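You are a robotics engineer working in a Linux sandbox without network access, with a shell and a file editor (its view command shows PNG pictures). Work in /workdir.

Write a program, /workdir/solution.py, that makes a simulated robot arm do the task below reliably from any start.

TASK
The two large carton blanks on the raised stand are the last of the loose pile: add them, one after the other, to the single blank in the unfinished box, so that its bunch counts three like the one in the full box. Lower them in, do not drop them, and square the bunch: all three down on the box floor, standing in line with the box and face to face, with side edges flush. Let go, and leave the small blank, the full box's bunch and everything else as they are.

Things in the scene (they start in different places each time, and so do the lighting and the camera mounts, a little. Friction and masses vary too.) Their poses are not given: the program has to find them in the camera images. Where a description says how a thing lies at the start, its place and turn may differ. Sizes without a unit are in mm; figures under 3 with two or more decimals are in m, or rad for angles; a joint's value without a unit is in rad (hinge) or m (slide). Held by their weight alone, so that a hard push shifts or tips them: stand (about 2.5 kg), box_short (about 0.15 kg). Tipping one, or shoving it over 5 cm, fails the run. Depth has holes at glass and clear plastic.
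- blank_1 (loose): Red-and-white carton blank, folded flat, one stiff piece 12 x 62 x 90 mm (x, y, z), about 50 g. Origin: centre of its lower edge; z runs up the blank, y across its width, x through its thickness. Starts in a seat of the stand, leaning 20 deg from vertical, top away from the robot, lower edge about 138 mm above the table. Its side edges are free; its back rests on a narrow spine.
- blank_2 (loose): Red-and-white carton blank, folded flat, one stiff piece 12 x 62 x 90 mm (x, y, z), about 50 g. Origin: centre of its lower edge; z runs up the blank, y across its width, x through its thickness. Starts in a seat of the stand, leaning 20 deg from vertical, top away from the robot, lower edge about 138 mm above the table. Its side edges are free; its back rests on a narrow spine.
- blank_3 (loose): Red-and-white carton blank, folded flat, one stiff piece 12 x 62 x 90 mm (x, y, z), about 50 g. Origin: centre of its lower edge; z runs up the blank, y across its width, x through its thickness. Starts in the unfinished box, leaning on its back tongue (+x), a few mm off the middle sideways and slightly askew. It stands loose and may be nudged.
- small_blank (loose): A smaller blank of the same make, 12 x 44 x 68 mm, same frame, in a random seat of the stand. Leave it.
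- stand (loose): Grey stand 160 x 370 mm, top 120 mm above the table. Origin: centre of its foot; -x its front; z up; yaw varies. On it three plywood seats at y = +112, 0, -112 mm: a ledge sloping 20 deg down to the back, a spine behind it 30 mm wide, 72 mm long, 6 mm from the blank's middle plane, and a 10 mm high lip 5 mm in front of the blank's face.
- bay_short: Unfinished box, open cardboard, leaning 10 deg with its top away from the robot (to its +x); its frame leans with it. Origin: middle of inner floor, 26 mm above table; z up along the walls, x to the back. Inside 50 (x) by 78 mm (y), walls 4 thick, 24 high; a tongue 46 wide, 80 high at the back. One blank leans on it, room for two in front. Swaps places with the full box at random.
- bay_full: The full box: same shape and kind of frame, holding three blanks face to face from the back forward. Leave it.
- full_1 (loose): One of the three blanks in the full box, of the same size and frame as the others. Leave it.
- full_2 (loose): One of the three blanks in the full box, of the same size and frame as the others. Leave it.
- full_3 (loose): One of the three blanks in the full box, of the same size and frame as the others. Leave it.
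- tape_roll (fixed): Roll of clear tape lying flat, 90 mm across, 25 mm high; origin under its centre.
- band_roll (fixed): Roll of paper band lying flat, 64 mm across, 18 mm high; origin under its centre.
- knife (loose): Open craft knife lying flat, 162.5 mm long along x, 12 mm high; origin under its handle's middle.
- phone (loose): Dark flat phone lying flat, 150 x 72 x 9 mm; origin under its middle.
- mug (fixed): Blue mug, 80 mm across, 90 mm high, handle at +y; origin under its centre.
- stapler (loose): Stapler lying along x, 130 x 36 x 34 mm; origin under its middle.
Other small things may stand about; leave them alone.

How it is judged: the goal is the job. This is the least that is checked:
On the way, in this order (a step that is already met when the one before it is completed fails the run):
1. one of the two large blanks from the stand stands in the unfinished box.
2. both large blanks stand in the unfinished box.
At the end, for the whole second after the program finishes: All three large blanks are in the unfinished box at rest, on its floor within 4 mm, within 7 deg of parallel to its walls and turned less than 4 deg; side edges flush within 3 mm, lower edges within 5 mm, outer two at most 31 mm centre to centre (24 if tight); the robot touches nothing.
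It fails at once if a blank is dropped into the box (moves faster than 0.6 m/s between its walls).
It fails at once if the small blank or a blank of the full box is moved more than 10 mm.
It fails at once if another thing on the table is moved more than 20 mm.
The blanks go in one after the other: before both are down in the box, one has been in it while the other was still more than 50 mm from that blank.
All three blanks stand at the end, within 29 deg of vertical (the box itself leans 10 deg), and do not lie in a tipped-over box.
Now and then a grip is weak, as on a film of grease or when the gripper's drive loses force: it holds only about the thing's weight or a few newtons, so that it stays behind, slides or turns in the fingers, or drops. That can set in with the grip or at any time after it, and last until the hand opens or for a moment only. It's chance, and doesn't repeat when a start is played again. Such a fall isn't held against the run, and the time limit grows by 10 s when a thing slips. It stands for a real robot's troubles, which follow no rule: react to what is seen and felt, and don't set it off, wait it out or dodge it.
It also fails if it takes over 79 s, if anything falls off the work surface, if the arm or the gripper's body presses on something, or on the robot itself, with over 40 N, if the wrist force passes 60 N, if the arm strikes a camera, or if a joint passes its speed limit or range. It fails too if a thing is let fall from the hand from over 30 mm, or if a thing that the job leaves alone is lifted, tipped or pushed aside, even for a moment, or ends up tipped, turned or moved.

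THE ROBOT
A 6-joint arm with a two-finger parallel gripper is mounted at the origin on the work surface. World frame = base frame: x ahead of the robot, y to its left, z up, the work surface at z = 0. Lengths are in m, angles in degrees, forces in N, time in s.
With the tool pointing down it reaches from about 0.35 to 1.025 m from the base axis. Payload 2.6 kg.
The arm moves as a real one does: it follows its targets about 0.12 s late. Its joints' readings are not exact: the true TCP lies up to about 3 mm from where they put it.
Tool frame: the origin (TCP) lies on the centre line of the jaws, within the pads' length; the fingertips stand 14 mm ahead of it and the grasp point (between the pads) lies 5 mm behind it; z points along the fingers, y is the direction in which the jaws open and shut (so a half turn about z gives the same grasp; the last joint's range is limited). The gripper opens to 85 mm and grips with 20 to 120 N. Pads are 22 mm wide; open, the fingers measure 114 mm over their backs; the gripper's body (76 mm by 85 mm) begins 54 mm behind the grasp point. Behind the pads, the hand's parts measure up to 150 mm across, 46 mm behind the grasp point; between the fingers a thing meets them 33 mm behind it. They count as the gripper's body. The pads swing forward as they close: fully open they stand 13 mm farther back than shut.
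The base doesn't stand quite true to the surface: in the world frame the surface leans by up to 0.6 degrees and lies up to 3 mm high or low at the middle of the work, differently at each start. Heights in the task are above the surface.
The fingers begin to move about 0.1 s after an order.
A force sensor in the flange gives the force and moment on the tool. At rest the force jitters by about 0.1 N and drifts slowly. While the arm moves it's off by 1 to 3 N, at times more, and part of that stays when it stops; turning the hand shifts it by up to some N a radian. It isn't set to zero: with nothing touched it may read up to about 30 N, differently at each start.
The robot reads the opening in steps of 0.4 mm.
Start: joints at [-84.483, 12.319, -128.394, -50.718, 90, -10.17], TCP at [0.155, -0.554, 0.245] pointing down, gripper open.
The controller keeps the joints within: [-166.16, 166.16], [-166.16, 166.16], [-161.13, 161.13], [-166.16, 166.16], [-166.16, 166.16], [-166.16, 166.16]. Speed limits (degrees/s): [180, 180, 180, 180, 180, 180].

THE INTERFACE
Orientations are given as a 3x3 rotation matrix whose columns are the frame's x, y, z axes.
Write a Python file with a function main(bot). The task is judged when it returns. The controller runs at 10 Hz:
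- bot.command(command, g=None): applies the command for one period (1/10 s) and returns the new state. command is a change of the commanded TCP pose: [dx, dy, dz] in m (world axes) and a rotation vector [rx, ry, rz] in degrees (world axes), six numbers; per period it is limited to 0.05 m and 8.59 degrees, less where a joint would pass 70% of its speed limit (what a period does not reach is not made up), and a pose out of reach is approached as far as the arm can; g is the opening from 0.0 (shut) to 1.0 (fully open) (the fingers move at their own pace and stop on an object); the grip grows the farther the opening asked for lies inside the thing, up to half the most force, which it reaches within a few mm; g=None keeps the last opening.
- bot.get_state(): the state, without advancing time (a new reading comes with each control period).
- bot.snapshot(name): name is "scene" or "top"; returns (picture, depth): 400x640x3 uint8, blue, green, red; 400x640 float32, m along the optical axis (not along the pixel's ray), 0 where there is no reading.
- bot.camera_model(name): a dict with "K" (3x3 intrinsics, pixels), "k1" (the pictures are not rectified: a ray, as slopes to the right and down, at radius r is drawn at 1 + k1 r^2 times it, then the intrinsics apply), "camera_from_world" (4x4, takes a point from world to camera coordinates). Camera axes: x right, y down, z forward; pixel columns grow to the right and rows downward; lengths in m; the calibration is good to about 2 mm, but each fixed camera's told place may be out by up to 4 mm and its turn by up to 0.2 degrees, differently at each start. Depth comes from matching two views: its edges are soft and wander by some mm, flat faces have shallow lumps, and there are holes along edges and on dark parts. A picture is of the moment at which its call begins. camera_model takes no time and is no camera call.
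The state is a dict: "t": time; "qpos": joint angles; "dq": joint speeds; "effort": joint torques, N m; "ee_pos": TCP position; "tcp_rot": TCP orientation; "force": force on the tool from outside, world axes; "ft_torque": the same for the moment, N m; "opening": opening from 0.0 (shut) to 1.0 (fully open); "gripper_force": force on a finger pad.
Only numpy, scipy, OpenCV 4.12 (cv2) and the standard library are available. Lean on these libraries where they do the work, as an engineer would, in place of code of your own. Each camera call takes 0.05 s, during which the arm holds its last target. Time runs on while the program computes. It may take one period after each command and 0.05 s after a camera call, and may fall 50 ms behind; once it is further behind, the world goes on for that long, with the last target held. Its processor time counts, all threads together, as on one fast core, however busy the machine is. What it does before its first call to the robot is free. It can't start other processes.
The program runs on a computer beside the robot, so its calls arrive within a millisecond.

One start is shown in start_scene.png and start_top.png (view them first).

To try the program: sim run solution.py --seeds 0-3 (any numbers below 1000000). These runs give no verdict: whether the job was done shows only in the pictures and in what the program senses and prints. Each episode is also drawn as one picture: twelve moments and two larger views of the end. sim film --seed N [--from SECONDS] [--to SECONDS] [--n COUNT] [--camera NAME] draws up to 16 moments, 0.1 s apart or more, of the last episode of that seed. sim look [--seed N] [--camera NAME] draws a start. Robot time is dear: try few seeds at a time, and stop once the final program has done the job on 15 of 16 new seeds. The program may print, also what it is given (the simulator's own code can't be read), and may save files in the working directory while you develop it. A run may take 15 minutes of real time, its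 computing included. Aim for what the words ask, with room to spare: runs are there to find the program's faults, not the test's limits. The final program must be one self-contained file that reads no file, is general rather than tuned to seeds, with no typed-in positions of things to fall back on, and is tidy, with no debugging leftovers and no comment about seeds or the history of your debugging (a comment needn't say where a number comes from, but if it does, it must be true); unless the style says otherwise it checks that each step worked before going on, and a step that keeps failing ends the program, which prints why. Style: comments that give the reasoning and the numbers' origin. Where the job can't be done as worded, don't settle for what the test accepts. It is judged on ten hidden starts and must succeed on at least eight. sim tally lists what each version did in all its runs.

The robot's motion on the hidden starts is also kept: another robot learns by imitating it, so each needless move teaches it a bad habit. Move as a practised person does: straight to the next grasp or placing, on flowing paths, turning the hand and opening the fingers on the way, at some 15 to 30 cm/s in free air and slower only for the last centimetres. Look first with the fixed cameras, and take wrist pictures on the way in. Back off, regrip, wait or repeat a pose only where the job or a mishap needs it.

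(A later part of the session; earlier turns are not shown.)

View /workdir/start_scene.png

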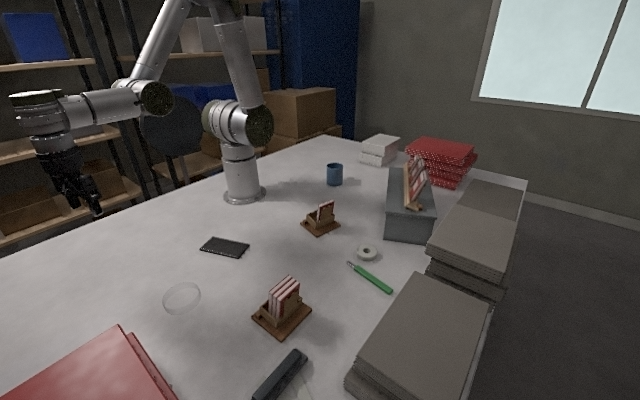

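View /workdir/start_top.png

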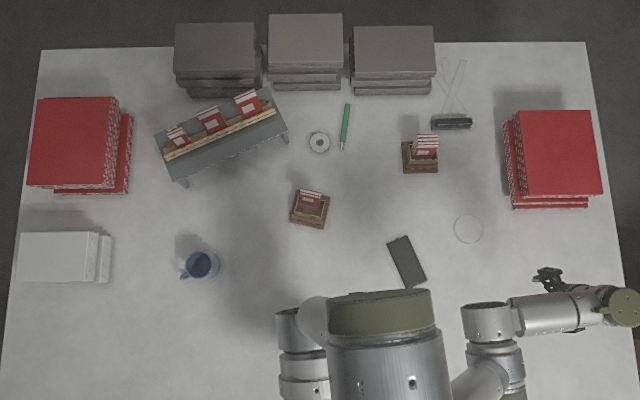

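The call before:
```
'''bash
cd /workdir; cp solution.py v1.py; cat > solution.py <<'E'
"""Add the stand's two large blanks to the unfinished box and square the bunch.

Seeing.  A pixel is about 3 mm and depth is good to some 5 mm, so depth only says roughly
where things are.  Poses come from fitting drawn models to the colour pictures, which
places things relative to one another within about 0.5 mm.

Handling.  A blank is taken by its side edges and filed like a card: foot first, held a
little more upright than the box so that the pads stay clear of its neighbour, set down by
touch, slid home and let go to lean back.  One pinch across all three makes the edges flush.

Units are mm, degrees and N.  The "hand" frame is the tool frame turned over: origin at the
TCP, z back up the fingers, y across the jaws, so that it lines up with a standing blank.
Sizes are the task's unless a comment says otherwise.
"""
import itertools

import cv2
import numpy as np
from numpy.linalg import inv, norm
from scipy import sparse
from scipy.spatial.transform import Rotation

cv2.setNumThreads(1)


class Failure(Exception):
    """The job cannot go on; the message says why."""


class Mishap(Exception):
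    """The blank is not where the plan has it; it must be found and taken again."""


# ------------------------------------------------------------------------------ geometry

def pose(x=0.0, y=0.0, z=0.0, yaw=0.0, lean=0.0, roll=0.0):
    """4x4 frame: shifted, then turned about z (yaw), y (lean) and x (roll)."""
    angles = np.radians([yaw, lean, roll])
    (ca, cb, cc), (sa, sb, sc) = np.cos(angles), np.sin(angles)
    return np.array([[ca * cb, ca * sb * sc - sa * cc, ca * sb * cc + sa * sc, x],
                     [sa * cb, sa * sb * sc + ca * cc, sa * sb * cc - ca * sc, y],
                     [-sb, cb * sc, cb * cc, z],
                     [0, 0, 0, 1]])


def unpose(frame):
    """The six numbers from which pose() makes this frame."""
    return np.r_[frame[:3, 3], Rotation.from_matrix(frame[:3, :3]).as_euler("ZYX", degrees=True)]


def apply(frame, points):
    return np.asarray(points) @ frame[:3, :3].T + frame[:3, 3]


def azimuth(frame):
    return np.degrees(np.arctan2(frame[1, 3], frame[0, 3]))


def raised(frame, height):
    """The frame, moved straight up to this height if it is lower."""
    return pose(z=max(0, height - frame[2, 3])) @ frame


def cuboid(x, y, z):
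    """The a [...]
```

View /workdir/pics/f.png

```text
0 0.59 [525.9 -17.2   3.  -16.5  18.5   5.6  45.1   1.   -0.1  -0. ] [565.4 358.8   9.6  40.4   4.6   5.2  -5.1] [-6.1 -1.7  3.9 -1.  -0.4  0.5  4.7] [0.9964, 1.0094] [(453, np.float64(0.82)), (704, np.float64(0.84)), (732, np.float64(0.86))]
1 0.45 [ 541.5 -110.5   -5.    -6.2   18.7   -1.2   45.1    0.1   -0.     0. ] [475.2 199.2  -2.3  16.2  -0.1   4.2  -1.5] [-4.4 -1.1  1.4 -1.1 -1.6 -1.3  5.5] [0.9934, 1.0049] [(464, np.float64(0.82)), (504, np.float64(0.94)), (520, np.float64(0.96))]
2 0.51 [ 400.9 -302.    -2.7   -7.    18.9    2.    44.9   -1.     0.1   -0. ] [571.2 260.2   3.7  17.7  -4.6   2.    2.6] [-5.4  2.8  1.1  0.4  1.8 -1.5 -0.3] [0.9976, 0.9996] [(492, np.float64(0.91)), (515, np.float64(0.81)), (644, np.float64(0.86))]
3 0.43 [ 429.3 -147.    -2.4  -17.3   18.9    2.6   44.9    0.6    0.3   -0.1] [565.3 127.1   1.1   4.8  -4.5  -1.3   3. ] [ 0.8  4.3  1.7  0.1  3.  -3.1 -2.7] [1.0017, 0.9977] [(415, np.float64(0.93)), (567, np.float64(0.92)), (628, np.float64(0.89))]
4 0.46 [489.1   9.8   2.3   3.3  18.6   5.2  45.   -0.8  -0.2   0. ] [494.  285.2   1.9   4.   -0.6   0.4   2.9] [-3.   2.9  0.1 -0.4 -0.2  5.6 -2.6] [0.998, 1.002] [(398, np.float64(0.84)), (511, np.float64(0.88)), (520, np.float64(0.94))]
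5 0.62 [ 611.8 -294.1   -4.3  -17.1   18.9    5.5   44.9    1.     0.1   -0.1] [526.  277.4   2.   44.8   2.2   2.6   3.3] [-1.6 -2.   1.7 -0.2 -0.5  1.5  7.2] [0.9967, 1.0022] [(631, np.float64(0.88)), (690, np.float64(0.88)), (689, np.float64(0.85))]
6 0.53 [ 590.8 -352.3   -0.1    1.2   18.5    3.7   45.1   -0.3    0.2   -0. ] [557.  220.6   1.5  16.9   1.7  -2.    4.7] [-2.4  0.1  1.6  0.3  1.3  0.8  2.3] [0.9985, 1.0086] [(641, np.float64(0.93)), (533, np.float64(0.86)), (590, np.float64(0.91))]
7 0.48 [410.3 -90.   -0.8 -12.6  18.9   4.5  44.8   0.2   0.1  -0. ] [621.3 316.1   5.   -1.3   2.2   0.4   0.6] [-0.8  4.   1.7  0.3  4.6 -0.2 -1.2] [0.9995, 1.0089] [(438, np.float64(0.86)), (597, np.float64(0.9)), (600, np.float64(0.8))]
8 0.47 [ 512.9 -335.1   -2.8    9.    18.9   -1.7   45.    -0.     0.2   -0.1] [447.5 199.5  -3.    8.   -0.    0.4  -2.1] [-0.1  3.4  0.3  0.8  3.9 -3.  -2.7] [1.0035, 0.9979] [(522, np.float64(0.89)), (560, np.float64(0.91)), (586, np.float64(0.94))]
9 0.51 [589.7  -4.2  -0.8  -9.1  18.6   0.2  45.1  -0.3  -0.2   0.1] [578.1 312.1   1.   36.6   4.1   1.    4.1] [-6.5 -4.   2.7 -1.4  1.9  2.7  4.5] [0.9968, 1.0087] [(453, np.float64(0.88)), (667, np.float64(0.83)), (672, np.float64(0.84))]
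10 0.49 [ 488.5 -247.3   -1.5    7.    18.7    1.1   45.     1.1   -0.1    0. ] [600.2 281.    2.2  17.5  -2.8   4.3   3. ] [-3.1  1.3  1.5 -0.1  2.1  0.9  1.4] [0.9973, 1.004] [(481, np.float64(0.89)), (591, np.float64(0.88)), (627, np.float64(0.75))]
11 0.48 [407.1 -97.5  -3.5 -15.1  18.7   2.1  44.9   1.2  -0.2   0. ] [539.3 117.4  -2.9  19.   -3.1   2.5   3.8] [ 0.5  0.4  1.2  0.2 -1.3  5.4 -1. ] [1.007, 1.0024] [(381, np.float64(0.84)), (531, np.float64(0.9)), (608, np.float64(0.85))]
```

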